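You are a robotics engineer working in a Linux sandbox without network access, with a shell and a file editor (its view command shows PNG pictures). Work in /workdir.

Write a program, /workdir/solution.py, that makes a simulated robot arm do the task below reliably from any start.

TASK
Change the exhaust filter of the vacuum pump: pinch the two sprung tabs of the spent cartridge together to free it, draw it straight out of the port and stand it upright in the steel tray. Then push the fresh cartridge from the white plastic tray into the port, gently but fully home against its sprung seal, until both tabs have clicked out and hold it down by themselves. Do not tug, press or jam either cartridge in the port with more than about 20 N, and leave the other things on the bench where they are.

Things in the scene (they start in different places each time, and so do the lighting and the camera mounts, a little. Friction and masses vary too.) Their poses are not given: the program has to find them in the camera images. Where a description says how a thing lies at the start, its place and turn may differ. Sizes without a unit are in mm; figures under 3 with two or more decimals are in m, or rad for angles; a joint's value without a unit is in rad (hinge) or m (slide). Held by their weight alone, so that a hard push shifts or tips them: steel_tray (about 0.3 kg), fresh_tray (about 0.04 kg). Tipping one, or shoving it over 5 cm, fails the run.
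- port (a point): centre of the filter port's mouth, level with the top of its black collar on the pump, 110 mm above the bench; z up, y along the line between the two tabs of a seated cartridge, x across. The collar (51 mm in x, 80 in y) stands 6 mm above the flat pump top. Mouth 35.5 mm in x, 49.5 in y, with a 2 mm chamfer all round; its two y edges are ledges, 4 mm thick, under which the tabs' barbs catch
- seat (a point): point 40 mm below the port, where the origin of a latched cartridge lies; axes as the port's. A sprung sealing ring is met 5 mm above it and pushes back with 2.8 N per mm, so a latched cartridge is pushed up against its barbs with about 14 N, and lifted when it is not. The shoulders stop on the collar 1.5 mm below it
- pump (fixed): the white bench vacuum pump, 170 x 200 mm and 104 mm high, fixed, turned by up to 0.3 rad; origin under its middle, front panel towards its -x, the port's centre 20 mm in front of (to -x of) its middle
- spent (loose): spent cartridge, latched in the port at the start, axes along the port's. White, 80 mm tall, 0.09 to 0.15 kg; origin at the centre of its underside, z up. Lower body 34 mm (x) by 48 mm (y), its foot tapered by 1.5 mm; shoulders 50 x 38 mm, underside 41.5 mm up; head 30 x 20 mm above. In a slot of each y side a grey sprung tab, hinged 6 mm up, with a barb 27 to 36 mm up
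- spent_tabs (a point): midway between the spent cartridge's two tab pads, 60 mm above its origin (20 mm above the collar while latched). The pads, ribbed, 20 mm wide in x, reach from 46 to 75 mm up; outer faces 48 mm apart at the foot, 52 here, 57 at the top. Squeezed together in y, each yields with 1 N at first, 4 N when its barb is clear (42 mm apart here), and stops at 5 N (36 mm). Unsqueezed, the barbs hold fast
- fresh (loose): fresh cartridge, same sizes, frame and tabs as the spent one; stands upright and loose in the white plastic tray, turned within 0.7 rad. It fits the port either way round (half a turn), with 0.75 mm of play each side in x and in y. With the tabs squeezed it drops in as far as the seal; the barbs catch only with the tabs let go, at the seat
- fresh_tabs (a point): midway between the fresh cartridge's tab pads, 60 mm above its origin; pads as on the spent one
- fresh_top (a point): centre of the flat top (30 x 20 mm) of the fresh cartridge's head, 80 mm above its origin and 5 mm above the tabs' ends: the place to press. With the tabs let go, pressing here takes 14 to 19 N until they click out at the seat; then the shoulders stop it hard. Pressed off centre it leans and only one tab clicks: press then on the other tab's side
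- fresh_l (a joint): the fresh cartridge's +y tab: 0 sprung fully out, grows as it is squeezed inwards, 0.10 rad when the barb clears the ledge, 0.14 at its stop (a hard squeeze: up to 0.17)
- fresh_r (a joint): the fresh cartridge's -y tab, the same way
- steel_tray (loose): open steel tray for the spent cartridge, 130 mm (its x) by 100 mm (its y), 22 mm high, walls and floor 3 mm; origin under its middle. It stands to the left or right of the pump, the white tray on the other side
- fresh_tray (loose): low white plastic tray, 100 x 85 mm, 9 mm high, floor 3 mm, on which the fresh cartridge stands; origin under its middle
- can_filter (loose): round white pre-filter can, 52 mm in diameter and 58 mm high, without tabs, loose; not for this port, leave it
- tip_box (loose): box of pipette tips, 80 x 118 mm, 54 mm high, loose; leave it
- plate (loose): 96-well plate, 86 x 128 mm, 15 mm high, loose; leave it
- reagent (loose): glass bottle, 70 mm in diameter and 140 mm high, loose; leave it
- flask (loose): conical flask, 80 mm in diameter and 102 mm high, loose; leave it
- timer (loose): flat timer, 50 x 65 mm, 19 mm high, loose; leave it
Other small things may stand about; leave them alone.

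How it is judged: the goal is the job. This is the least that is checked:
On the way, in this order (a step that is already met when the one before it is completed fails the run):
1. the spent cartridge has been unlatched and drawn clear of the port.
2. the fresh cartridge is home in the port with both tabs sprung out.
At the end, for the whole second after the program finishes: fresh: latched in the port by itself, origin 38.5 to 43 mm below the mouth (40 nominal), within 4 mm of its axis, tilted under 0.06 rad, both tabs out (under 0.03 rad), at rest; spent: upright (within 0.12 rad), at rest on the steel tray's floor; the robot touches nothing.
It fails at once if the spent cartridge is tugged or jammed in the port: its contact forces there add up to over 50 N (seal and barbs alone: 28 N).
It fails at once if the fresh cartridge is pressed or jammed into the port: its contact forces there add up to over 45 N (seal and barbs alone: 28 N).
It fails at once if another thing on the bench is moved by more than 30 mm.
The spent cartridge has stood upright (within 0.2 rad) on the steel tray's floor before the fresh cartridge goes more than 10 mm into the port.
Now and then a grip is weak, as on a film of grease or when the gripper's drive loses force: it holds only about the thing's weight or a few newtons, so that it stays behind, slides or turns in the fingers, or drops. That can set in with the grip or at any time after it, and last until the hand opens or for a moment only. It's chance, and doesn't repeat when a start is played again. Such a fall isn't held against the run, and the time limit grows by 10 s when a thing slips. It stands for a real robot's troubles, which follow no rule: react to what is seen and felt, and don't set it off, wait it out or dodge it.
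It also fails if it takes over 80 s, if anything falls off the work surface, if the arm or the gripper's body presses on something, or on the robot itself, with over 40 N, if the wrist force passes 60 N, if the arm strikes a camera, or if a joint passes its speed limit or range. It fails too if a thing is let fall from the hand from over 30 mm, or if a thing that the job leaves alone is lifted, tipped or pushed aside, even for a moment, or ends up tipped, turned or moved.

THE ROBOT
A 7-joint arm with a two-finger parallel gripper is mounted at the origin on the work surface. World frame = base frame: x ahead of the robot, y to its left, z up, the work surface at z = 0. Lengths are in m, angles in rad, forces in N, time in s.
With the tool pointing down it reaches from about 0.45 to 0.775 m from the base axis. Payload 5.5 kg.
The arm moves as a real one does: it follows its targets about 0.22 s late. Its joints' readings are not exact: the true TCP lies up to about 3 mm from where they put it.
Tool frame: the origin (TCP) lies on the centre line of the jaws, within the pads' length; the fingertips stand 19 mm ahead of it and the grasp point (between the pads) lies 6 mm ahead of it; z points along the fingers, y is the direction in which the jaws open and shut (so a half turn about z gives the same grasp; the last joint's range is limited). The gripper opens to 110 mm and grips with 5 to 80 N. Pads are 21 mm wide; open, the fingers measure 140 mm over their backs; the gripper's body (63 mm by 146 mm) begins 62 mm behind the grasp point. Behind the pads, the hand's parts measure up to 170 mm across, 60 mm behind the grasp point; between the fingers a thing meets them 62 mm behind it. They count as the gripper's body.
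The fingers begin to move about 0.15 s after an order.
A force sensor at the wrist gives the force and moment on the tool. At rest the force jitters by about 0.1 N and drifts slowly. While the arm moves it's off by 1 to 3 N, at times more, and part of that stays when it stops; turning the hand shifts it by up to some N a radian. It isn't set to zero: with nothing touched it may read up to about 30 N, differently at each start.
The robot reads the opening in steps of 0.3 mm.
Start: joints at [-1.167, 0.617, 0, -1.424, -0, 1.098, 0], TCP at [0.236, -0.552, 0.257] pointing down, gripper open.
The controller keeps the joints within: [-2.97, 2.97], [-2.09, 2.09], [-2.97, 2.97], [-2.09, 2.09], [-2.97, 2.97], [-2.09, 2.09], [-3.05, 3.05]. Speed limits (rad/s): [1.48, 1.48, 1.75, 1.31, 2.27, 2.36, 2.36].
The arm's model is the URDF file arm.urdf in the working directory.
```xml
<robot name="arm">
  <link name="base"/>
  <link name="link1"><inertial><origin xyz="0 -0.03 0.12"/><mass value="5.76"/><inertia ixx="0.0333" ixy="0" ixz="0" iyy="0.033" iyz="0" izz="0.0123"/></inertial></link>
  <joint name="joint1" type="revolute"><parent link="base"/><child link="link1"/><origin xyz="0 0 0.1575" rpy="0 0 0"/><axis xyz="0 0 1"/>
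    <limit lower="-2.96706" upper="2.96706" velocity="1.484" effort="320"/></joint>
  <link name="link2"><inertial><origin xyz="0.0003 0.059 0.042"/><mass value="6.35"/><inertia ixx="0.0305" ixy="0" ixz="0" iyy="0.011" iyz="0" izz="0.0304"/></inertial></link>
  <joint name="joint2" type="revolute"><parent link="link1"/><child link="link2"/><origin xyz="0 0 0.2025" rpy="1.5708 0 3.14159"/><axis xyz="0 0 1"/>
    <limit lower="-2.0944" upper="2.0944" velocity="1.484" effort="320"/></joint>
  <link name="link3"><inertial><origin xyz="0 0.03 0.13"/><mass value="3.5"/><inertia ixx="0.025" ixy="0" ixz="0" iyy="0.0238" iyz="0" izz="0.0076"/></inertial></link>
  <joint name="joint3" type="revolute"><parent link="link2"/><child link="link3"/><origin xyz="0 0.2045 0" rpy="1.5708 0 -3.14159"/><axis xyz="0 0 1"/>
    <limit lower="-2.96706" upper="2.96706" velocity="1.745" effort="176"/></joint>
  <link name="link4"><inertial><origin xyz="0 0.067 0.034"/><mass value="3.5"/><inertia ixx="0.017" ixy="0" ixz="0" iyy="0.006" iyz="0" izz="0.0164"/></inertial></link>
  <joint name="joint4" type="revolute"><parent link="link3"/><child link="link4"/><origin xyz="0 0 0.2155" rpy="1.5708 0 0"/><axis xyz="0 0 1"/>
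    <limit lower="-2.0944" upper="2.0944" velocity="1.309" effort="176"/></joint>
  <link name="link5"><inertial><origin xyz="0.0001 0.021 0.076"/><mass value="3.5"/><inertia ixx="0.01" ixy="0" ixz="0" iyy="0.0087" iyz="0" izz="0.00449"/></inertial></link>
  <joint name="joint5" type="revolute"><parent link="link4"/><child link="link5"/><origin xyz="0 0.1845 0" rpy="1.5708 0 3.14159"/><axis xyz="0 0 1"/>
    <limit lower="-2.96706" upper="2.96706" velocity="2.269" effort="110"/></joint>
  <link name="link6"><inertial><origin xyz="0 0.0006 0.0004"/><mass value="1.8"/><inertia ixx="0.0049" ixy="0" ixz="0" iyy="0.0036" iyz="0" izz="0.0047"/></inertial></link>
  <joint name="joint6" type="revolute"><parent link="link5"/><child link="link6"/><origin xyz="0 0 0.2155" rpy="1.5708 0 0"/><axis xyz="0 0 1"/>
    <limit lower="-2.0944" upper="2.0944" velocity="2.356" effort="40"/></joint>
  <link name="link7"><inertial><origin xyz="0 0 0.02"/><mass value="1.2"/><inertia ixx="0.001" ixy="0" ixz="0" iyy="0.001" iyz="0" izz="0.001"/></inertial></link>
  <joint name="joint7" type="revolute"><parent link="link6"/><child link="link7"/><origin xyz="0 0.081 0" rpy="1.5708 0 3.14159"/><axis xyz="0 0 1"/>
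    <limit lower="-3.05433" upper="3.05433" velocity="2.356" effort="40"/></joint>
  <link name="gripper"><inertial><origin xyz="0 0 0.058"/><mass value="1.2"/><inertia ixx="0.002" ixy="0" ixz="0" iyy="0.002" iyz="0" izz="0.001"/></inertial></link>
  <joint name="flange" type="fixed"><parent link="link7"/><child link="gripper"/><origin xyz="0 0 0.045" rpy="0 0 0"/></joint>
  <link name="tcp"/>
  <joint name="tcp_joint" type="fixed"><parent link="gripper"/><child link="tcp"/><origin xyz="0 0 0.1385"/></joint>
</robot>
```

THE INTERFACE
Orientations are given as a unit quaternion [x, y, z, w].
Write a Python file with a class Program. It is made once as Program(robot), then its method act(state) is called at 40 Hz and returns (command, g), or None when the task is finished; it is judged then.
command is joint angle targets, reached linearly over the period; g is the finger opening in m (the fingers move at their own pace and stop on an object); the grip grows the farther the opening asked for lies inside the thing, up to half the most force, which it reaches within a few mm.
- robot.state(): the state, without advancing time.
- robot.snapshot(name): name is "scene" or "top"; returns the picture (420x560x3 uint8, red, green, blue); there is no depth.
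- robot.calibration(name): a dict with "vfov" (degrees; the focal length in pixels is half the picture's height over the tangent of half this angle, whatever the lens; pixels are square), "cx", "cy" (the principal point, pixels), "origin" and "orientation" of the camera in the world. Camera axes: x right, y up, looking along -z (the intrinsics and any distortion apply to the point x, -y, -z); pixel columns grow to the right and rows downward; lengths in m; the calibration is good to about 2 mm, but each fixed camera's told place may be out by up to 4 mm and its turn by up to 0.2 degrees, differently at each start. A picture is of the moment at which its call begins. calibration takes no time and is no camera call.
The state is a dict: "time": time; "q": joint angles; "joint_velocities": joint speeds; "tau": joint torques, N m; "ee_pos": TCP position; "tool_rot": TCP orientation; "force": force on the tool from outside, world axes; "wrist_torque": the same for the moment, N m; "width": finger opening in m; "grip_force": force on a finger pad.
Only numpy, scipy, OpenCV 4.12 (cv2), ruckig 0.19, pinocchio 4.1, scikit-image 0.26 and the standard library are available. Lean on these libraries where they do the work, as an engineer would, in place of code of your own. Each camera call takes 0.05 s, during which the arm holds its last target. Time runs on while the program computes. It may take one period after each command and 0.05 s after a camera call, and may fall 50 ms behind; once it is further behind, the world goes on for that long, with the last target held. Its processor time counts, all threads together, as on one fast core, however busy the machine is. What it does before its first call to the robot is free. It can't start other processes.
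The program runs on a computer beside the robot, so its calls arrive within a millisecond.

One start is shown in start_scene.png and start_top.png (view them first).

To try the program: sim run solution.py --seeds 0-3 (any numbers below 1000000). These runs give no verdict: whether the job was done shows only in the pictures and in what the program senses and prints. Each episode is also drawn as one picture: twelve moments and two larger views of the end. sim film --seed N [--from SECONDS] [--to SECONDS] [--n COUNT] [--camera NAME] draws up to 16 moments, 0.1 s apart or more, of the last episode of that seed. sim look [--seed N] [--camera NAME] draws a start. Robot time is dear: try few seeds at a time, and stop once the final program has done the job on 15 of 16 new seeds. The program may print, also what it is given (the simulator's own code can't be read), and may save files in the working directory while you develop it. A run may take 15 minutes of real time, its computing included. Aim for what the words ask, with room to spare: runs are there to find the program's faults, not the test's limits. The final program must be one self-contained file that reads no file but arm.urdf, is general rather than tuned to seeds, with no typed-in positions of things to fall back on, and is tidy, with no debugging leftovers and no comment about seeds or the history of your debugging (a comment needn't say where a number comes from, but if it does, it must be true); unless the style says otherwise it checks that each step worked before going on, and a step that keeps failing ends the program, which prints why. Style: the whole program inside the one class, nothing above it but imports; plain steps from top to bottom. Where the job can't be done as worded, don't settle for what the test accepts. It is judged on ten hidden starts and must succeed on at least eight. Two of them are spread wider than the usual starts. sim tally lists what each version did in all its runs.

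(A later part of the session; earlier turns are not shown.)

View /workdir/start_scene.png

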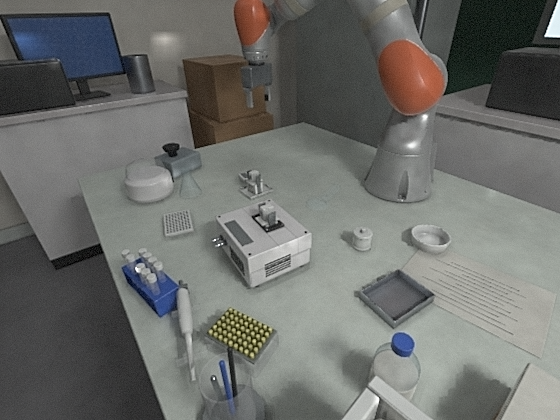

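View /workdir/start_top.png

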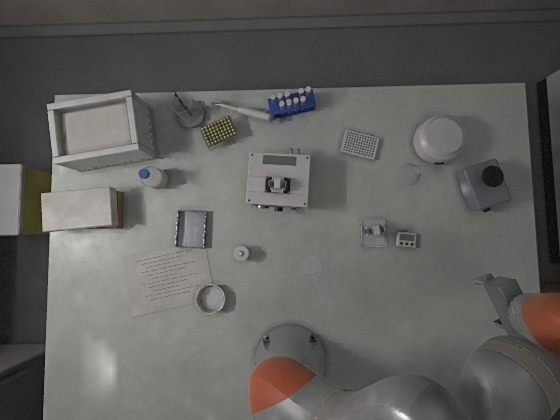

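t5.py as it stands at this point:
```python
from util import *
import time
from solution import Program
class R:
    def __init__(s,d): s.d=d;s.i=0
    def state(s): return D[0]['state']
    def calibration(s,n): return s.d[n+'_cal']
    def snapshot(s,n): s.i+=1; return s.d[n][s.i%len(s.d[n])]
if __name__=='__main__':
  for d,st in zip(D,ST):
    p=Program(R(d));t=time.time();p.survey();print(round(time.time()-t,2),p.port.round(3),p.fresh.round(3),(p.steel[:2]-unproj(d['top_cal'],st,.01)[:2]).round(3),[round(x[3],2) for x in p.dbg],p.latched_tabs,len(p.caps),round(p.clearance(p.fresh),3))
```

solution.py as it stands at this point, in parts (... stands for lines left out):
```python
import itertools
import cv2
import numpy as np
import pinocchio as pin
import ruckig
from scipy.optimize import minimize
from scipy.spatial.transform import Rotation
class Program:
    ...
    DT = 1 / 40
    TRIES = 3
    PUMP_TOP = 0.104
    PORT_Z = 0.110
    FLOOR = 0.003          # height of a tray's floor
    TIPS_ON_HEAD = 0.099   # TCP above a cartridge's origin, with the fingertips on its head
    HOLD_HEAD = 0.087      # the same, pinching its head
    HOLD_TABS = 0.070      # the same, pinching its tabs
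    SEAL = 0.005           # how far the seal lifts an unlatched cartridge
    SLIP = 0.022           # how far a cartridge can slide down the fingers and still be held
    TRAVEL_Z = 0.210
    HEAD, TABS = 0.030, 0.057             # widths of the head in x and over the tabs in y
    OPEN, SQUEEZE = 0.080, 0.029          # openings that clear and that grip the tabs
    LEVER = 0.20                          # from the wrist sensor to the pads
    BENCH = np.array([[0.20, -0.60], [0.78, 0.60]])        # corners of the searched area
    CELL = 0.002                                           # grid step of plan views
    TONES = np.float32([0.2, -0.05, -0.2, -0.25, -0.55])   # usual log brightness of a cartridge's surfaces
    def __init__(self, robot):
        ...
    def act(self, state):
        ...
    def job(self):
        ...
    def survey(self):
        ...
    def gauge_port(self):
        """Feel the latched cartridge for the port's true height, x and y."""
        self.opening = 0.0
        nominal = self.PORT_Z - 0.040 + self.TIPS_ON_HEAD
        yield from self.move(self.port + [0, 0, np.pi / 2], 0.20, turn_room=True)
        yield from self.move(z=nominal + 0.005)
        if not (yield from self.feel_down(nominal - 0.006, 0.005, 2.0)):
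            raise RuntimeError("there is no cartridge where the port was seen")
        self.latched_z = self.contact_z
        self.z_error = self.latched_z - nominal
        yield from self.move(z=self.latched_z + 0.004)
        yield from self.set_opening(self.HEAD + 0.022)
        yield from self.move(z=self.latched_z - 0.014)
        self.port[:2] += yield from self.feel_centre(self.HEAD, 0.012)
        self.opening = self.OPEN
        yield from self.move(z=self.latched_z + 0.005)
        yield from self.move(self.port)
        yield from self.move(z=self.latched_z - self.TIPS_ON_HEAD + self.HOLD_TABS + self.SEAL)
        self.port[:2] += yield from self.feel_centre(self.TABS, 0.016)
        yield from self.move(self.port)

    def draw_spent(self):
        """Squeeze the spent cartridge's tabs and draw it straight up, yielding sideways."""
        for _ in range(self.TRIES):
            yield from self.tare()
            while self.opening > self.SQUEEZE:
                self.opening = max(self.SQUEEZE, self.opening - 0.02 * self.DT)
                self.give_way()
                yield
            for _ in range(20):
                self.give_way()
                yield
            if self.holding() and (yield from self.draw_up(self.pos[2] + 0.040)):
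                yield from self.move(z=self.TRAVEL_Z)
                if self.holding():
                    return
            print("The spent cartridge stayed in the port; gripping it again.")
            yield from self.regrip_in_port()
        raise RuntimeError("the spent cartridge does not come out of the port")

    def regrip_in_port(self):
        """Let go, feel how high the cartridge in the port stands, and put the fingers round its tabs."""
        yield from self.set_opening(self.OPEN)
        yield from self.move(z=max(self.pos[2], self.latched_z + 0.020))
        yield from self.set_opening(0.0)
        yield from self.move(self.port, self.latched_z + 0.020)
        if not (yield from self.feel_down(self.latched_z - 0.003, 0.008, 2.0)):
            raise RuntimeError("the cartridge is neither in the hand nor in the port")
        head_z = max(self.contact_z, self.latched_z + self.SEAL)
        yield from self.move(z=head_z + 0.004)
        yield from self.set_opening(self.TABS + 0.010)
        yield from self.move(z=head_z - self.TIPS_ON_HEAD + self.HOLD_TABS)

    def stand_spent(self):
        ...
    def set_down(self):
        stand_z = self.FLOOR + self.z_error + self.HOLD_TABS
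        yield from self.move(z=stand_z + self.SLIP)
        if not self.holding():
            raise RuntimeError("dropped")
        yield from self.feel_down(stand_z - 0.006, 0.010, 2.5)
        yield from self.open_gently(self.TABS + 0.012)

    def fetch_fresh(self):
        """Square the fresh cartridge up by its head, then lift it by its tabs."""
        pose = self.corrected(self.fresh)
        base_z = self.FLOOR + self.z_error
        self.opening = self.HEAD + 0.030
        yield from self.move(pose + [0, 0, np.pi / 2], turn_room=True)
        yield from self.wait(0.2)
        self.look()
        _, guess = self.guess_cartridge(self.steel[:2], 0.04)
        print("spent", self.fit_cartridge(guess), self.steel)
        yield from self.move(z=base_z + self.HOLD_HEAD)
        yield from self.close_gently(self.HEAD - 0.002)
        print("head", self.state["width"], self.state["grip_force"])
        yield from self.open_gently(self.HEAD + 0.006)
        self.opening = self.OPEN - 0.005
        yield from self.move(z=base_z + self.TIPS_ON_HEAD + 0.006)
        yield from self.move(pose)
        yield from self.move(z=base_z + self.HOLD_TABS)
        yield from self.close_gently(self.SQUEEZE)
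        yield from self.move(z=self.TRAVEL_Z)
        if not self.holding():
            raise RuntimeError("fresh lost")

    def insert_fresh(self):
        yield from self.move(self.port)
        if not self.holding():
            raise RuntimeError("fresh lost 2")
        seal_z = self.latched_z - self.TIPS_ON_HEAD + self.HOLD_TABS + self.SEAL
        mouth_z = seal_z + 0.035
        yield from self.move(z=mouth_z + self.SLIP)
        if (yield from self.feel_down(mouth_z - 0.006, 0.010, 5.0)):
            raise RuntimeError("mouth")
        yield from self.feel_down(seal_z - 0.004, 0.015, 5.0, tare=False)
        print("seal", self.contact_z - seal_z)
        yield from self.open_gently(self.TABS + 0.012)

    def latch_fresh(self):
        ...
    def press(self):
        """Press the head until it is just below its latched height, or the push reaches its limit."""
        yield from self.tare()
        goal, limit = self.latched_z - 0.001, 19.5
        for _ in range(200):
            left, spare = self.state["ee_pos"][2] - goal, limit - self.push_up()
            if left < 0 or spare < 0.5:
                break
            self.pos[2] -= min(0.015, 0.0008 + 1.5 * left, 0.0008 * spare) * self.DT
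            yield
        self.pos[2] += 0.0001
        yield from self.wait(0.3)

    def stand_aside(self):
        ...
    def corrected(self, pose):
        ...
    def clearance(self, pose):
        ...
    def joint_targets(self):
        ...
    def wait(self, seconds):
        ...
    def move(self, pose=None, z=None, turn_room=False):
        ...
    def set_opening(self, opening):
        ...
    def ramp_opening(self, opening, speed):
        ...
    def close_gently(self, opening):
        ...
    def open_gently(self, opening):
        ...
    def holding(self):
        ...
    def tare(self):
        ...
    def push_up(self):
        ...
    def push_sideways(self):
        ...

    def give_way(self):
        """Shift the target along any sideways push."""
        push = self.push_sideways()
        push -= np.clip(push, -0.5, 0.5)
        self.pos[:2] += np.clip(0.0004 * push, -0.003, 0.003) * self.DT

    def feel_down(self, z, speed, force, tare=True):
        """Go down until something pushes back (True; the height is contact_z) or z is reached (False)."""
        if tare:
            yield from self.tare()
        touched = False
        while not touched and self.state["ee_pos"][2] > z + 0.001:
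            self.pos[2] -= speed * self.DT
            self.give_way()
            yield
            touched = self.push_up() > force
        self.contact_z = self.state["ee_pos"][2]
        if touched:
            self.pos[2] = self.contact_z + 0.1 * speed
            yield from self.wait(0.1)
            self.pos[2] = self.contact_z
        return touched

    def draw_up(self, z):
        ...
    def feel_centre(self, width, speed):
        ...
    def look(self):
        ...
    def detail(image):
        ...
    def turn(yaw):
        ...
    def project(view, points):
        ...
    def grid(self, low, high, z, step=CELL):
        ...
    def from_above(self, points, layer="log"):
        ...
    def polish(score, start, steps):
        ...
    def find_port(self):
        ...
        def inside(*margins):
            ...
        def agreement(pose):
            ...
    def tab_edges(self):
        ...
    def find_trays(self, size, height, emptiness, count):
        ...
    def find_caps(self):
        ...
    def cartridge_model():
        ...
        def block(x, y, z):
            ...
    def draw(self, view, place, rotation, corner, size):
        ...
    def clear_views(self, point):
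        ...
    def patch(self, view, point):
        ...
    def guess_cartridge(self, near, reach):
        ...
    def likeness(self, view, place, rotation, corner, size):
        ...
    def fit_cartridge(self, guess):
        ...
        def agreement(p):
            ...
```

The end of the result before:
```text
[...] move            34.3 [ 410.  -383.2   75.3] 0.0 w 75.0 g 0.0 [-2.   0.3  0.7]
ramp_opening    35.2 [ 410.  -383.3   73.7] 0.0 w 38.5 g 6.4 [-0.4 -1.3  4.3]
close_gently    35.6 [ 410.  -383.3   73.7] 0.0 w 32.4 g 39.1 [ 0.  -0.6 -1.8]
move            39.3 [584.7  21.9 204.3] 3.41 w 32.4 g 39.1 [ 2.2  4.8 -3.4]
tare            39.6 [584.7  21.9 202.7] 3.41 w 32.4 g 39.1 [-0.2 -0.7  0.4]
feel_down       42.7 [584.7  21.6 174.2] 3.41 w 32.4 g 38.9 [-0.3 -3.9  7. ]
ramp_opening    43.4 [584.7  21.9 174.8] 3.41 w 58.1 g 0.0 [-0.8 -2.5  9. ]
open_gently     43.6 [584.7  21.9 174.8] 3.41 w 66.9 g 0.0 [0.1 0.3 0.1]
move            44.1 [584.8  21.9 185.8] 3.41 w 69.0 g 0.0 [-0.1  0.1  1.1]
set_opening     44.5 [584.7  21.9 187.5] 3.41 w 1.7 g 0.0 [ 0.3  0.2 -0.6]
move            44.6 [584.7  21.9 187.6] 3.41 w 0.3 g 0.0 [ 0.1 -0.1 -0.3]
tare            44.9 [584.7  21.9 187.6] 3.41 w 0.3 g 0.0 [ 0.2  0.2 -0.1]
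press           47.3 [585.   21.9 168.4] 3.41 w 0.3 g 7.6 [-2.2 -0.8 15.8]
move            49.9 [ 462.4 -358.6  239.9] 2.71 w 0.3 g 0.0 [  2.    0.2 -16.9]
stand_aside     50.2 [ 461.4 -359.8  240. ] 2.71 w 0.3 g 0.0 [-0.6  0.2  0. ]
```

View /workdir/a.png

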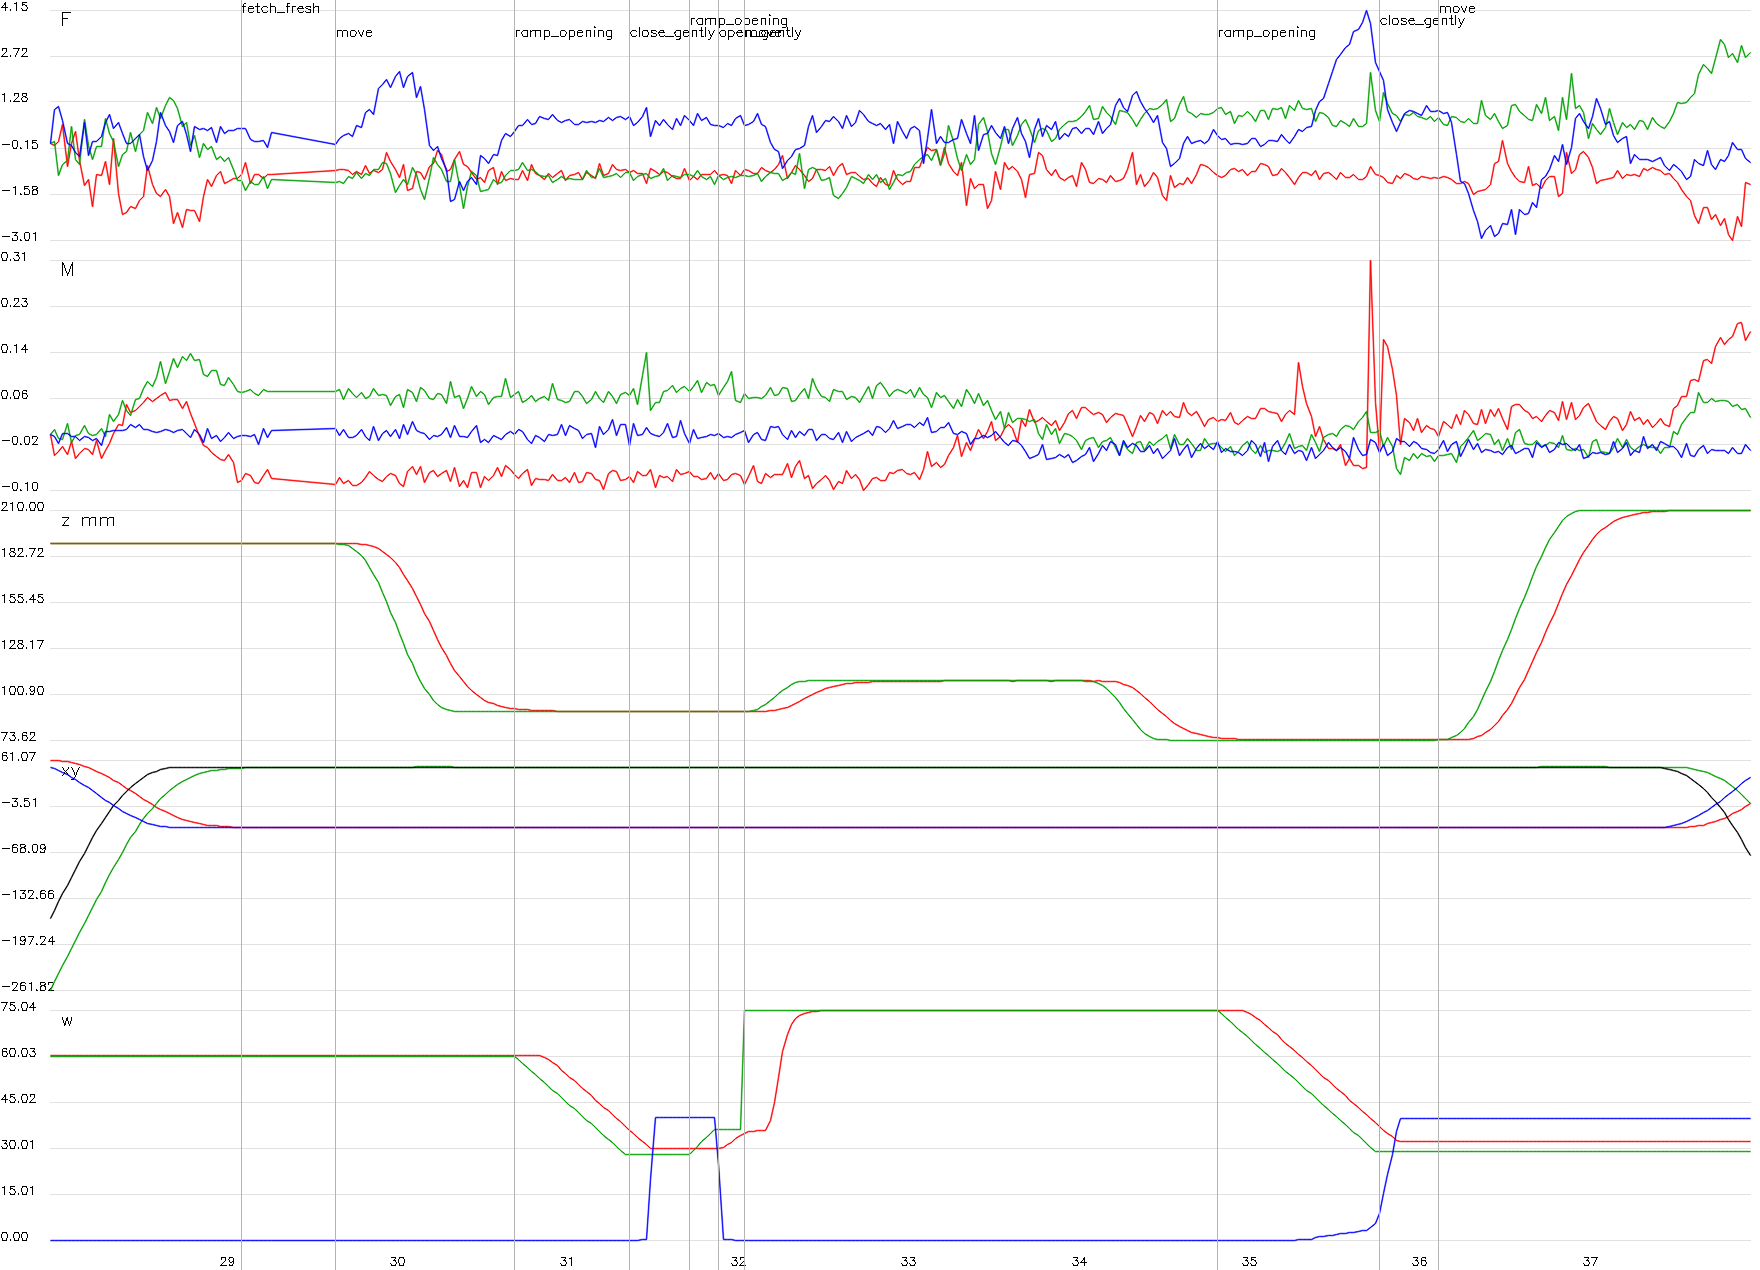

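```bash
cd /workdir; python - <<'E'
s=open('solution.py').read()
def rep(a,b):
    global s
    assert s.count(a)==1,a
    s=s.replace(a,b)
rep('''        yield from self.close_gently(self.SQUEEZE)
''','''        yield from self.ramp_opening(0.041, 0.05)
        self.pos[2] += 0.002
        yield from self.wait(0.3)
        yield from self.close_gently(self.SQUEEZE)
''')
rep('''        yield from self.feel_down(stand_z - 0.006, 0.010, 2.5)
''','''        yield from self.tare()
        if not (yield from self.feel_down(stand_z + 0.004, 0.010, 2.5)):
            yield from self.feel_down(stand_z - 0.006, 0.004, 2.5)
''')
rep('''        if (yield from self.feel_down(mouth_z - 0.006, 0.010, 5.0)):
            raise RuntimeError("mouth")
        yield from self.feel_down(seal_z - 0.004, 0.015, 5.0, tare=False)
        print("seal", self.contact_z - seal_z)
''','''        yield from self.tare()
        for _ in range(8):
            if not (yield from self.feel_down(mouth_z - 0.009, 0.010, 4.0)):
                yield from self.feel_down(seal_z - 0.004, 0.015, 4.0)
            push = self.contact_push
            print("contact", self.contact_z - seal_z, push, self.pos[:2] - self.port[:2])
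            if self.contact_z < seal_z + 0.002 or (self.contact_z < seal_z + self.SLIP and np.linalg.norm(push) < 1.5):
                break
            self.pos += [*(0.0008 * push / np.linalg.norm(push)), 0.001]
            yield from self.wait(0.3)
        else:
            raise RuntimeError("mouth")
''')
rep('''z, speed, force, tare=True):''','''z, speed, force):''')
rep('''        if tare:
            yield from self.tare()
''','')
rep('''        self.contact_z = self.state["ee_pos"][2]
''','''        self.contact_z, self.contact_push = self.state["ee_pos"][2], self.push_sideways()
''')
rep('''        if not (yield from self.feel_down(nominal''','''        yield from self.tare()
        if not (yield from self.feel_down(nominal''')
rep('''        if not (yield from self.feel_down(self.latched_z - 0.003''','''        yield from self.tare()
        if not (yield from self.feel_down(self.latched_z - 0.003''')
open('solution.py','w').write(s)
E
cat solution.py dev_tail.py > dev.py; sim run dev.py --seeds 1-10 | grep -v drawn; sim tally
```

```text
seed 1: ran (58.76 s, 1.56 s of it while the program computed)
  peaks (forces smoothed over 0.04 s; joint_speed as a share of its limit): {'wrist_N': 17.66, 'joint_speed': 0.8}
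  printed:
    spent (array([0.56552864, 0.34369971, 0.2919903 ]), np.float64(0.5780437451676681)) [ 5.66000000e-01  3.45000000e-01 -1.77635684e-15]
    head 0.029744 39.736186557893234
    contact 0.029460492729001225 [ 0.2275262  -2.30621475] [ 2.22044605e-16 -1.57675501e-05]
    contact 0.0029275398837790567 [-0.48199625  1.63270486] [ 0.00027991 -0.0021716 ]
    contact 0.0023720792373667643 [ 0.47932458 -2.34069837] [ 5.37545311e-05 -1.68797342e-03]
    contact 0.0029005404076098973 [-0.68628808  2.69856078] [ 0.00021425 -0.00234263]
    contact 0.002881164743972431 [ 0.24922595 -1.84847296] [ 1.70702025e-05 -1.72260306e-03]
    contact 0.003422617726098587 [-0.37163984  2.656842  ] [ 0.00012397 -0.00238294]
    contact 0.0025739849547544436 [ 0.20340935 -1.44715485] [ 1.31401362e-05 -1.77997301e-03]
    tabs [0.0285 0.029 ] [0.029 0.029]
    Done: the fresh cartridge is latched and the spent one stands in the steel tray.
    log 0.5792 port err [ 5.5 -6.6  0. ] z 0.6 fresh [ 0.404 -0.377  0.004] steel [ 0.566  0.345 -0.   ] clear 0.777
seed 2: ran (54.05 s, 1.4 s of it while the program computed)
  peaks (forces smoothed over 0.04 s; joint_speed as a share of its limit): {'wrist_N': 15.25, 'joint_speed': 0.8}
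  printed:
    spent (array([ 0.59054185, -0.23625968, -0.28590183]), np.float64(0.4237689769127437)) [ 0.59       -0.24       -0.17453293]
    head 0.029744 39.99787509441376
    contact -0.0015883509384267969 [-0.94120836 -0.03130458] [-2.3218134e-06  1.9949320e-16]
    tabs [0.03  0.028] [0.03   0.0285]
    Done: the fresh cartridge is latched and the spent one stands in the steel tray.
    log 0.5628 port err [-2.8 -0.   0. ] z 0.6 fresh [ 0.562  0.369 -0.125] steel [ 0.59  -0.24  -0.175] clear 0.047
seed 3: ran (53.79 s, 1.37 s of it while the program computed)
  peaks (forces smoothed over 0.04 s; joint_speed as a share of its limit): {'wrist_N': 15.25, 'joint_speed': 0.79}
  printed:
    spent (array([ 0.38859573, -0.22577372,  0.12426024]), np.float64(0.37708540090180115)) [ 3.89000000e-01 -2.28000000e-01 -1.77635684e-15]
    head 0.029744 39.99602258205414
    contact -0.001967047373717834 [-0.95586333  0.12621598] [-3.62211104e-06  2.42861287e-17]
    tabs [0.031 0.029] [0.031  0.0285]
    Done: the fresh cartridge is latched and the spent one stands in the steel tray.
    log 0.5402 port err [1.3 2.5 0. ] z 0.5 fresh [ 0.596  0.203 -0.219] steel [ 0.389 -0.228 -0.   ] clear 0.186
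seed 4: ran (53.68 s, 1.25 s of it while the program computed)
  peaks (forces smoothed over 0.04 s; joint_speed as a share of its limit): {'wrist_N': 15.65, 'joint_speed': 0.79}
  printed:
    spent (array([ 0.54611732,  0.2014561 , -0.24995772]), np.float64(0.5816264502587742)) [ 5.45000000e-01  2.04000000e-01 -1.77635684e-15]
    head 0.029744 39.86498773097992
    contact 0.031656342618749 [-2.34323019  0.4855125 ] [-7.02270862e-06 -6.07153217e-17]
    contact -0.0010785032770513625 [-1.74368874  0.41626879] [-0.00124399  0.00016315]
    tabs [0.03  0.028] [0.03  0.028]
    Done: the fresh cartridge is latched and the spent one stands in the steel tray.
    log 0.6223 port err [5.4 1.3 0. ] z 0.7 fresh [ 0.429 -0.187 -1.594] steel [ 0.545  0.204 -0.   ] clear 0.626
seed 5: ran (53.48 s, 1.25 s of it while the program computed)
  peaks (forces smoothed over 0.04 s; joint_speed as a share of its limit): {'wrist_N': 15.29, 'joint_speed': 0.79}
  printed:
    spent (array([ 0.4359909 , -0.13927341, -0.11960857]), np.float64(0.5850266585150344)) [ 0.437      -0.144      -0.17453293]
    head 0.029744 39.97415363788605
    contact -0.0015591505192836252 [-0.69436253  0.03976283] [6.79567334e-04 2.42861287e-17]
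    tabs [0.03   0.0285] [0.03   0.0285]
    Done: the fresh cartridge is latched and the spent one stands in the steel tray.
    log 0.6100 port err [ 3.4 -0.2  0. ] z 0.6 fresh [ 0.516  0.289 -1.194] steel [ 0.437 -0.144 -0.175] clear 0.076
seed 6: ran (54.53 s, 1.31 s of it while the program computed)
  peaks (forces smoothed over 0.04 s; joint_speed as a share of its limit): {'wrist_N': 15.61, 'joint_speed': 0.79}
  printed:
    spent (array([ 0.34712699, -0.31735293, -0.050311  ]), np.float64(0.49177415794388124)) [ 0.347      -0.318       0.17453293]
    head 0.029744 39.93920087814331
    contact -0.0015827982726289158 [-0.94262152  0.167448  ] [-1.87959697e-06  4.68375339e-17]
    tabs [0.0295 0.0275] [0.0295 0.028 ]
    Done: the fresh cartridge is latched and the spent one stands in the steel tray.
    log 0.5835 port err [3.2 1.4 0. ] z 0.6 fresh [0.533 0.322 0.916] steel [ 0.347 -0.318  0.175] clear 0.088
seed 7: ran (54.58 s, 1.4 s of it while the program computed)
  peaks (forces smoothed over 0.04 s; joint_speed as a share of its limit): {'wrist_N': 15.62, 'joint_speed': 0.79}
  printed:
    spent (array([ 0.53284231,  0.30339374, -0.16610976]), np.float64(0.5156451941422808)) [ 0.533       0.306      -0.08726646]
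    head 0.029744 39.88958179950714
    contact -0.0019161937219886738 [-0.87835403  0.48075364] [3.06572957e-05 9.04095586e-04]
    tabs [0.03  0.028] [0.03   0.0285]
    Done: the fresh cartridge is latched and the spent one stands in the steel tray.
    log 0.5920 port err [3.6 1.9 0. ] z 0.6 fresh [ 0.484 -0.39  -0.437] steel [ 0.533  0.306 -0.087] clear 0.732
seed 8: ran (55.33 s, 1.35 s of it while the program computed)
  peaks (forces smoothed over 0.04 s; joint_speed as a share of its limit): {'wrist_N': 15.51, 'joint_speed': 0.8}
  printed:
    spent (array([ 0.47782049, -0.39064785,  0.1468015 ]), np.float64(0.5147350088771494)) [ 0.479      -0.393      -0.17453293]
    head 0.029744 39.94601368904114
    contact -0.0016214078412916944 [-1.60184345  0.17704001] [-0.00034585  0.00088135]
    tabs [0.03   0.0285] [0.03  0.029]
    Done: the fresh cartridge is latched and the spent one stands in the steel tray.
    log 0.5645 port err [1.3 1.7 0. ] z 0.6 fresh [0.463 0.328 0.144] steel [ 0.479 -0.393 -0.175] clear 0.115
seed 9: ran (54.56 s, 1.36 s of it while the program computed)
  peaks (forces smoothed over 0.04 s; joint_speed as a share of its limit): {'wrist_N': 15.48, 'joint_speed': 0.79}
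  printed:
    spent (array([ 0.32878453, -0.37395457,  0.12991074]), np.float64(0.5615060152978184)) [ 0.329      -0.378      -0.26179939]
    head 0.029744 39.99336540699005
    contact -0.0015740655539487614 [-0.9030684  -0.09012194] [-2.01827346e-06  6.24500451e-17]
    tabs [0.03  0.028] [0.03   0.0285]
    Done: the fresh cartridge is latched and the spent one stands in the steel tray.
    log 0.6228 port err [-2.6 -1.3  0. ] z 0.6 fresh [ 0.5    0.22  -1.247] steel [ 0.329 -0.378 -0.262] clear 0.147
seed 10: ran (54.26 s, 1.28 s of it while the program computed)
  peaks (forces smoothed over 0.04 s; joint_speed as a share of its limit): {'wrist_N': 15.39, 'joint_speed': 0.79}
  printed:
    spent (array([ 0.5469801 ,  0.28819073, -0.22802266]), np.float64(0.5513771764929747)) [ 0.545       0.291      -0.08726646]
    head 0.029744 39.97080981731415
    contact 0.024804840472444467 [1.14729946 6.03660655] [5.82596687e-05 5.92218441e-04]
    contact -0.0012865224525776264 [-0.42104151  0.57048667] [0.00020763 0.00157363]
    tabs [0.0295 0.028 ] [0.0295 0.0285]
    Done: the fresh cartridge is latched and the spent one stands in the steel tray.
    log 0.6269 port err [2. 1. 0.] z 0.6 fresh [ 0.604 -0.192 -0.144] steel [ 0.545  0.291 -0.087] clear 0.535
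10 run
version 1, probe.py: 12 runs, on seeds 0-11; peak wrist force 0 N, highest fall 0 mm, largest shift of a thing to be left alone 0 mm
version 2, exp1.py: 2 runs, on seeds 0-1; peak wrist force 24 N, highest fall 0 mm, largest shift of a thing to be left alone 0 mm
version 3, dev.py: 2 runs, on seeds 0-1; peak wrist force 24 N, highest fall 13 mm, largest shift of a thing to be left alone 1 mm
version 4, dev.py: 10 runs, on seeds 1-10; peak wrist force 18 N, highest fall 0 mm, largest shift of a thing to be left alone 0 mm
The program as it stands hasn't run.
```

```bash
cd /workdir; cat > t6.py <<'E'
import pickle,glob,numpy as np,itertools
np.set_printoptions(suppress=True,linewidth=220,precision=1)
for n in ['0.5792','0.6223','0.6269','0.5920','0.6100','0.5628']:
    L=pickle.load(open('logs/log_%s.pkl'%n,'rb'));G=[(k,list(g)) for k,g in itertools.groupby(L,lambda l:l[0])]
    a=[g for k,g in G if k=='draw_spent'][0];b=[g for k,g in G if k=='draw_up'][0]
    print(n,'extract shift',(b[-1][2]-a[0][2])[:2]*1e3)
    i=[j for j,(k,g) in enumerate(G) if k=='close_gently']
    for nm,seq in (('head',G[i[0]-1][1]+G[i[0]][1]),('tabs',sum([G[j][1] for j in range(i[1]-3,i[1]+1)],[]))):
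        M=np.array([l[1]['wrist_torque'] for l in seq]);M-=M[:8].mean(0);y=seq[0][3];ax=np.array([-np.sin(y),np.cos(y)])
        F=np.c_[-M[:,1],M[:,0]]/.2@ax;W=np.array([l[1]['width'] for l in seq])*1e3;Z=np.array([l[1]['force'][2] for l in seq]);Z-=Z[:8].mean()
        k=W<(40 if nm=='head' else 66)
        print(' ',nm,W[k][:30]);print('   Fl',F[k][:30]);print('   Fz',Z[k][:30])
E
python t6.py
```

```text
0.5792 extract shift [ 0.  -0.1]
  head [39.5 38.5 37.2 35.8 34.8 33.5 32.1 31.1 30.1 29.7 29.7 29.7 29.7 29.7 29.7 29.7 29.7]
   Fl [-0.   0.  -0.   0.   0.   0.2  0.5  0.4 -0.2 -0.3 -0.1 -0.1 -0.1 -0.2 -0.1 -0.2 -0.2]
   Fz [ 0.1  0.1  0.   0.3  0.2  0.2  0.6  0.6 -0.2  0.2 -0.   0.   0.1  0.1  0.1  0.2  0.1]
  tabs [65.9 64.6 63.5 62.2 60.8 59.8 58.5 57.5 56.1 54.8 53.7 52.4 51.4 50.  49.  47.7 46.3 45.3 43.9 42.9 42.2 41.6 41.6 41.2 41.2 41.2 41.2 41.2 41.2 41.2]
   Fl [ 0.  -0.5 -0.4 -0.4 -0.3 -0.3 -0.2 -0.  -0.   0.2  0.2  0.3  0.3  0.3  0.4  0.3  0.3  0.1 -0.   0.1 -0.   0.1 -0.   0.  -0.1 -0.  -0.   0.   0.   0. ]
   Fz [ 0.1  0.3  0.2  0.5  0.4  0.3  0.3  0.3  0.4  1.3  1.5  1.9  2.1  2.2  2.5  2.3  1.8  0.  -0.9 -1.  -0.9 -1.1 -1.  -1.  -0.9 -1.2 -1.  -1.  -1.1 -1. ]
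0.6223 extract shift [0.  0.2]
  head [39.5 38.5 37.2 35.8 34.8 33.5 32.1 31.1 29.7 29.7 29.7 29.7 29.7 29.7 29.7 29.7 29.7]
   Fl [ 0.  -0.  -0.   0.1  0.3  0.3  0.4  0.4 -0.  -0.2 -0.  -0.1  0.1 -0.1 -0.1 -0.1 -0. ]
   Fz [-0.2  0.  -0.2 -0.2  0.2  0.2 -0.1  0.2 -0.7 -0.8 -0.6 -0.5 -0.4 -0.6 -0.5 -0.5 -0.6]
  tabs [65.9 64.6 63.5 62.2 60.8 59.8 58.5 57.5 56.1 54.8 53.7 52.4 51.4 50.  49.  47.7 46.3 45.3 43.9 42.9 42.2 41.6 41.6 41.2 41.2 41.2 41.2 41.2 41.2 41.2]
   Fl [-0.1 -0.1 -0.1 -0.  -0.   0.  -0.  -0.1  0.1  0.   0.1 -0.  -0.1 -0.  -0.  -0.   0.  -0.1  0.  -0.  -0.  -0.1 -0.1 -0.  -0.1 -0.  -0.  -0.  -0.1 -0.1]
   Fz [ 0.   0.1  0.2  0.   0.3 -0.1  0.1  0.2  0.6  1.6  2.3  2.7  3.7  4.2  4.4  4.7  2.2 -1.5 -1.  -1.  -0.7 -0.8 -0.8 -0.7 -0.9 -1.3 -0.9 -1.  -1.  -1. ]
0.6269 extract shift [0.  0.2]
  head [39.5 38.5 37.2 35.8 34.8 33.5 32.1 31.1 29.7 29.7 29.7 29.7 29.7 29.7 29.7 29.7 29.7]
   Fl [-0.   0.  -0.1  0.   0.1  0.   0.  -0.4  0.1  0.1  0.1 -0.1  0.   0.1  0.   0.1  0.1]
   Fz [ 0.2  0.3  0.3  0.2  0.5  0.2  0.1  0.5 -0.7  0.3  0.2  0.2  0.4  0.4  0.1  0.3  0.3]
  tabs [65.9 64.6 63.5 62.2 60.8 59.8 58.5 57.5 56.1 54.8 53.7 52.4 51.4 50.  49.  47.7 46.3 45.3 43.9 42.9 42.2 41.6 41.6 41.2 41.2 41.2 41.2 41.2 41.2 41.2]
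   Fl [-0.  -0.   0.4  0.2  0.2  0.2  0.1  0.  -0.1 -0.2 -0.2 -0.3 -0.2 -0.3 -0.4 -0.4 -0.4 -0.4 -0.1  0.1 -0.2  0.1  0.  -0.  -0.1 -0.  -0.  -0.  -0.   0. ]
   Fz [ 0.4  0.4  0.6  0.4  0.8  0.5  0.2  0.5  0.8  1.2  1.4  1.8  1.9  2.3  2.6  2.6  1.7 -0.4 -1.1 -1.2 -1.  -1.2 -1.  -1.1 -0.9 -0.9 -0.9 -0.9 -0.8 -1. ]
0.5920 extract shift [0.  0.1]
  head [39.5 38.5 37.2 35.8 34.8 33.5 32.1 31.1 29.7 29.7 29.7 29.7 29.7 29.7 29.7 29.7 29.7]
   Fl [-0.1  0.  -0.  -0.  -0.   0.   0.  -0.3  0.   0.1  0.  -0.   0.1  0.1  0.1  0.1  0.1]
   Fz [ 0.2 -0.   0.1  0.2  0.2  0.1  0.   0.3 -0.7  0.1 -0.  -0.2 -0.  -0.   0.1  0.1 -0.1]
  tabs [65.9 64.6 63.5 62.2 60.8 59.8 58.5 57.5 56.1 54.8 53.7 52.4 51.4 50.  49.  47.7 46.3 45.3 43.9 42.9 42.2 41.6 41.6 41.2 41.2 41.2 41.2 41.2 41.2 41.2]
   Fl [-0.  -0.  -0.  -0.   0.3  0.1  0.2  0.1 -0.  -0.1 -0.1 -0.  -0.1 -0.1 -0.1 -0.1 -0.   0.   0.  -0.1  0.   0.   0.1 -0.   0.1  0.1  0.   0.1  0.1  0.1]
   Fz [-0.   0.   0.   0.2  0.3  0.3  0.3  0.1  0.4  1.   1.4  1.5  1.9  2.2  2.2  2.4  1.3 -0.6 -0.8 -1.  -1.2 -1.  -0.9 -0.9 -0.6 -0.9 -0.7 -0.6 -0.6 -0.8]
0.6100 extract shift [0.  0.2]
  head [39.5 38.5 37.2 35.8 34.8 33.5 32.1 31.1 29.7 29.7 29.7 29.7 29.7 29.7 29.7 29.7 29.7]
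   Fl [ 0.1 -0.   0.   0.1  0.1 -0.4 -0.3 -0.3  0.2  0.1  0.   0.  -0.  -0.  -0.  -0.   0. ]
   Fz [ 0.4  0.4  0.1  0.2  0.3  0.5  0.6  0.6 -0.3  0.5  0.5  0.1  0.3  0.4  0.   0.5  0.4]
  tabs [65.9 64.6 63.5 62.2 60.8 59.8 58.5 57.5 56.1 54.8 53.7 52.4 51.4 50.  49.  47.7 46.3 45.3 43.9 42.9 42.2 41.6 41.6 41.2 41.2 41.2 41.2 41.2 41.2 41.2]
   Fl [-0.  -0.1 -0.1 -0.1 -0.1 -0.1 -0.1  0.4 -0.1 -0.1 -0.   0.2  0.1  0.1  0.1  0.2  0.2  0.  -0.2  0.  -0.1 -0.2 -0.2 -0.  -0.  -0.1 -0.1 -0.1  0.  -0.1]
   Fz [ 0.1  0.   0.4  0.4  0.5  0.4  0.5  0.7  0.9  1.6  2.3  2.7  3.2  3.5  4.2  4.3  1.8 -1.1 -1.1 -1.2 -1.2 -0.9 -0.9 -0.9 -0.9 -1.  -1.  -0.9 -0.8 -1.1]
0.5628 extract shift [-0.  -0.2]
  head [39.5 38.5 37.2 35.8 34.8 33.5 32.1 31.1 29.7 29.7 29.7 29.7 29.7 29.7 29.7 29.7 29.7]
   Fl [-0.   0.   0.   0.1  0.   0.   0.1  0.1  0.2 -0.1 -0.2 -0.1 -0.  -0.1 -0.1 -0.  -0.1]
   Fz [0.2 0.2 0.3 0.2 0.  0.4 0.3 0.  0.7 0.3 0.2 0.4 0.5 0.3 0.3 0.4 0.6]
  tabs [65.9 64.6 63.5 62.2 60.8 59.8 58.5 57.5 56.1 54.8 53.7 52.4 51.4 50.  49.  47.7 46.3 45.3 43.9 42.9 42.2 41.6 41.6 41.2 41.2 41.2 41.2 41.2 41.2 41.2]
   Fl [ 0.   0.1  0.1 -0.  -0.   0.   0.1  0.4 -0.1 -0.   0.   0.  -0.1 -0.1 -0.1  0.  -0.1  0.1 -0.1  0.1  0.1  0.1  0.1  0.1  0.1  0.1  0.   0.   0.1  0.1]
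   Fz [-0.1 -0.1 -0.1  0.1  0.2 -0.3 -0.   0.3  0.5  0.8  1.2  1.5  2.   2.3  2.5  2.2  0.5 -1.6 -1.4 -1.4 -1.4 -1.3 -1.4 -1.4 -1.3 -1.3 -1.3 -1.5 -1.3 -1.5]
```

```bash
cd /workdir; cat > t7.py <<'E'
from t5 import *
np.set_printoptions(suppress=True,linewidth=220,precision=3)
for fn in sorted(glob.glob('logs/looks_*')):
    LK=pickle.load(open(fn,'rb'));p=Program(R(LK[0]));p.survey();t=time.time()
    tiles=[c[:2] for c in p.grid((.25,-.55),(.75,.55),0,.1).reshape(-1,3) if .36<np.hypot(*c[:2])<.8 and np.linalg.norm(c[:2]-p.port[:2])>.1]
    g=sorted([p.guess_cartridge(c,.052) for c in tiles],reverse=True);t=time.time()-t
    print(fn[-10:],len(tiles),round(t,2),p.fresh,[(round(float(s),2),round(p.fit_cartridge(q)[1].item(),2),'T' if np.linalg.norm(q[:2]-p.fresh[:2])<.01 else np.round(q[:2],2).tolist()) for s,q in g[:4]])
    c=p.find_trays((.13,.1),.02,.5,4);o=[]
    for q in p.dbg:
        loc=p.grid((-.08,-.065),(.08,.065),.02);I=p.from_above(loc@p.turn(q[2]).T+[*q[:2],0]);d=np.maximum(abs(loc[...,0])-.065,abs(loc[...,1])-.05)
        o.append((round(float(q[3]),2),round(float(np.median(I[d>.006])-np.median(I[(d<0)&(d>-.008)])),2)))
    print('    steel',o)
    e=p.fit_cartridge(p.guess_cartridge(p.steel[:2],.04)[1])[1]
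    p.robot=R(LK[1]);p.look();s,q=p.guess_cartridge(p.steel[:2],.04);print('    empty',round(e,2),'full',round(s,2),round(p.fit_cartridge(q)[1],2))
L=pickle.load(open('logs/log_0.5792.pkl','rb'));print(np.array([l[1]['grip_force'] for l in L if l[0] in('ramp_opening','close_gently') and 30<l[1]['time']<37]))
E
python t7.py
```

```text
0.5402.pkl 53 1.41 [ 0.595  0.203 -0.247] [(0.49, 0.56, 'T'), (0.48, 0.56, 'T'), (0.39, 0.56, 'T'), (0.37, 0.56, 'T')]
    steel [(0.43, 0.32), (0.38, 0.48), (0.2, -0.02), (0.19, 0.21)]
    empty 0.26 full 0.19 0.38
0.5628.pkl 53 1.34 [ 0.562  0.369 -0.125] [(0.49, 0.53, 'T'), (0.39, 0.46, [0.47, 0.0]), (0.32, 0.29, [0.63, -0.5]), (0.31, 0.28, [0.55, -0.2])]
    steel [(0.38, 0.33), (0.27, -0.13), (0.22, 0.25), (0.22, 0.26)]
    empty 0.28 full 0.21 0.43
0.5645.pkl 53 1.39 [0.463 0.327 0.153] [(0.46, 0.42, 'T'), (0.43, 0.43, [0.47, 0.0]), (0.41, 0.43, [0.47, 0.0]), (0.37, 0.26, [0.63, -0.5])]
    steel [(0.43, 0.34), (0.24, -0.16), (0.22, 0.41), (0.2, 0.03)]
    empty 0.28 full 0.3 0.51
0.5792.pkl 53 1.44 [ 0.404 -0.377  0.004] [(0.58, 0.69, 'T'), (0.47, 0.69, 'T'), (0.39, 0.51, [0.49, -0.0]), (0.29, 0.22, [0.66, -0.47])]
    steel [(0.55, 0.65), (0.24, -0.17), (0.22, -0.03), (0.21, 0.26)]
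    empty 0.18 full 0.25 0.58
0.5835.pkl 52 1.46 [0.533 0.322 0.901] [(0.46, 0.49, 'T'), (0.34, 0.24, [0.63, -0.5]), (0.25, 0.28, [0.5, 0.36]), (0.24, 0.3, [0.52, -0.14])]
    steel [(0.39, 0.28), (0.22, -0.02), (0.17, -0.1), (0.16, 0.12)]
    empty 0.15 full 0.28 0.49
0.5920.pkl 52 1.39 [ 0.484 -0.39  -0.437] [(0.5, 0.65, 'T'), (0.39, 0.3, [0.63, -0.5]), (0.34, 0.27, [0.5, -0.35]), (0.33, 0.45, [0.5, -0.4])]
    steel [(0.44, 0.53), (0.21, -0.17), (0.2, 0.24), (0.19, 0.41)]
    empty 0.19 full 0.26 0.52
0.5991.pkl 52 1.35 [ 0.479  0.376 -0.115] [(0.46, 0.51, 'T'), (0.36, 0.24, [0.63, -0.5]), (0.27, 0.32, [0.64, 0.41]), (0.27, 0.3, [0.53, -0.12])]
    steel [(0.41, 0.28), (0.21, -0.04), (0.18, 0.43), (0.18, 0.17)]
    empty 0.26 full 0.3 0.45
0.6100.pkl 52 1.4 [ 0.515  0.289 -1.185] [(0.63, 0.68, 'T'), (0.36, 0.17, [0.51, -0.18]), (0.27, 0.24, [0.66, -0.48]), (0.27, 0.68, 'T')]
    steel [(0.33, 0.25), (0.28, 0.3), (0.23, 0.0), (0.2, -0.22)]
    empty 0.25 full 0.26 0.59
0.6223.pkl 52 1.36 [ 0.429 -0.187 -1.594] [(0.62, 0.72, 'T'), (0.42, 0.73, [0.43, -0.2]), (0.31, 0.27, [0.63, -0.5]), (0.3, 0.26, [0.39, -0.17])]
    steel [(0.45, 0.59), (0.32, 0.29), (0.24, 0.02), (0.21, -0.06)]
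    empty 0.15 full 0.29 0.58
0.6228.pkl 52 1.37 [ 0.5    0.22  -1.247] [(0.5, 0.63, 'T'), (0.49, 0.63, 'T'), (0.32, 0.29, [0.63, -0.5]), (0.31, 0.3, [0.42, 0.49])]
    steel [(0.41, 0.34), (0.21, -0.03), (0.21, 0.02), (0.2, 0.26)]
    empty 0.25 full 0.32 0.56
0.6269.pkl 53 1.39 [ 0.604 -0.192 -0.144] [(0.54, 0.65, 'T'), (0.49, 0.65, 'T'), (0.42, 0.26, [0.53, -0.0]), (0.37, 0.3, [0.63, -0.5])]
    steel [(0.45, 0.5), (0.23, 0.16), (0.19, -0.13), (0.19, -0.1)]
    empty 0.18 full 0.29 0.55
[ 0.     0.     0.     0.     0.     0.     0.     0.     0.     0.     0.     0.     0.     0.     0.     0.     0.     0.     0.     0.     0.     0.     0.     0.     0.     0.     0.     0.     0.     0.102  0.209
  0.21  30.733 39.741 39.736 39.736 39.736 39.736 39.736 39.736 39.736 39.736 39.736 39.737 39.737 39.737 39.737 39.737  0.     0.     0.     0.     0.     0.     0.     0.     0.     0.     0.     0.     0.     0.
  0.     0.     0.197  0.128  0.141  0.133  0.078  0.092  0.188  0.794  1.014  1.208  1.416  1.619  1.817  3.732  3.737  3.74   3.742  3.742  3.743  3.743  4.3    5.009  5.804  9.133 14.255 19.765 25.536 31.533 37.858
 39.098 39.041 39.043 39.043 39.043 39.043 39.043 39.043 39.043]
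```

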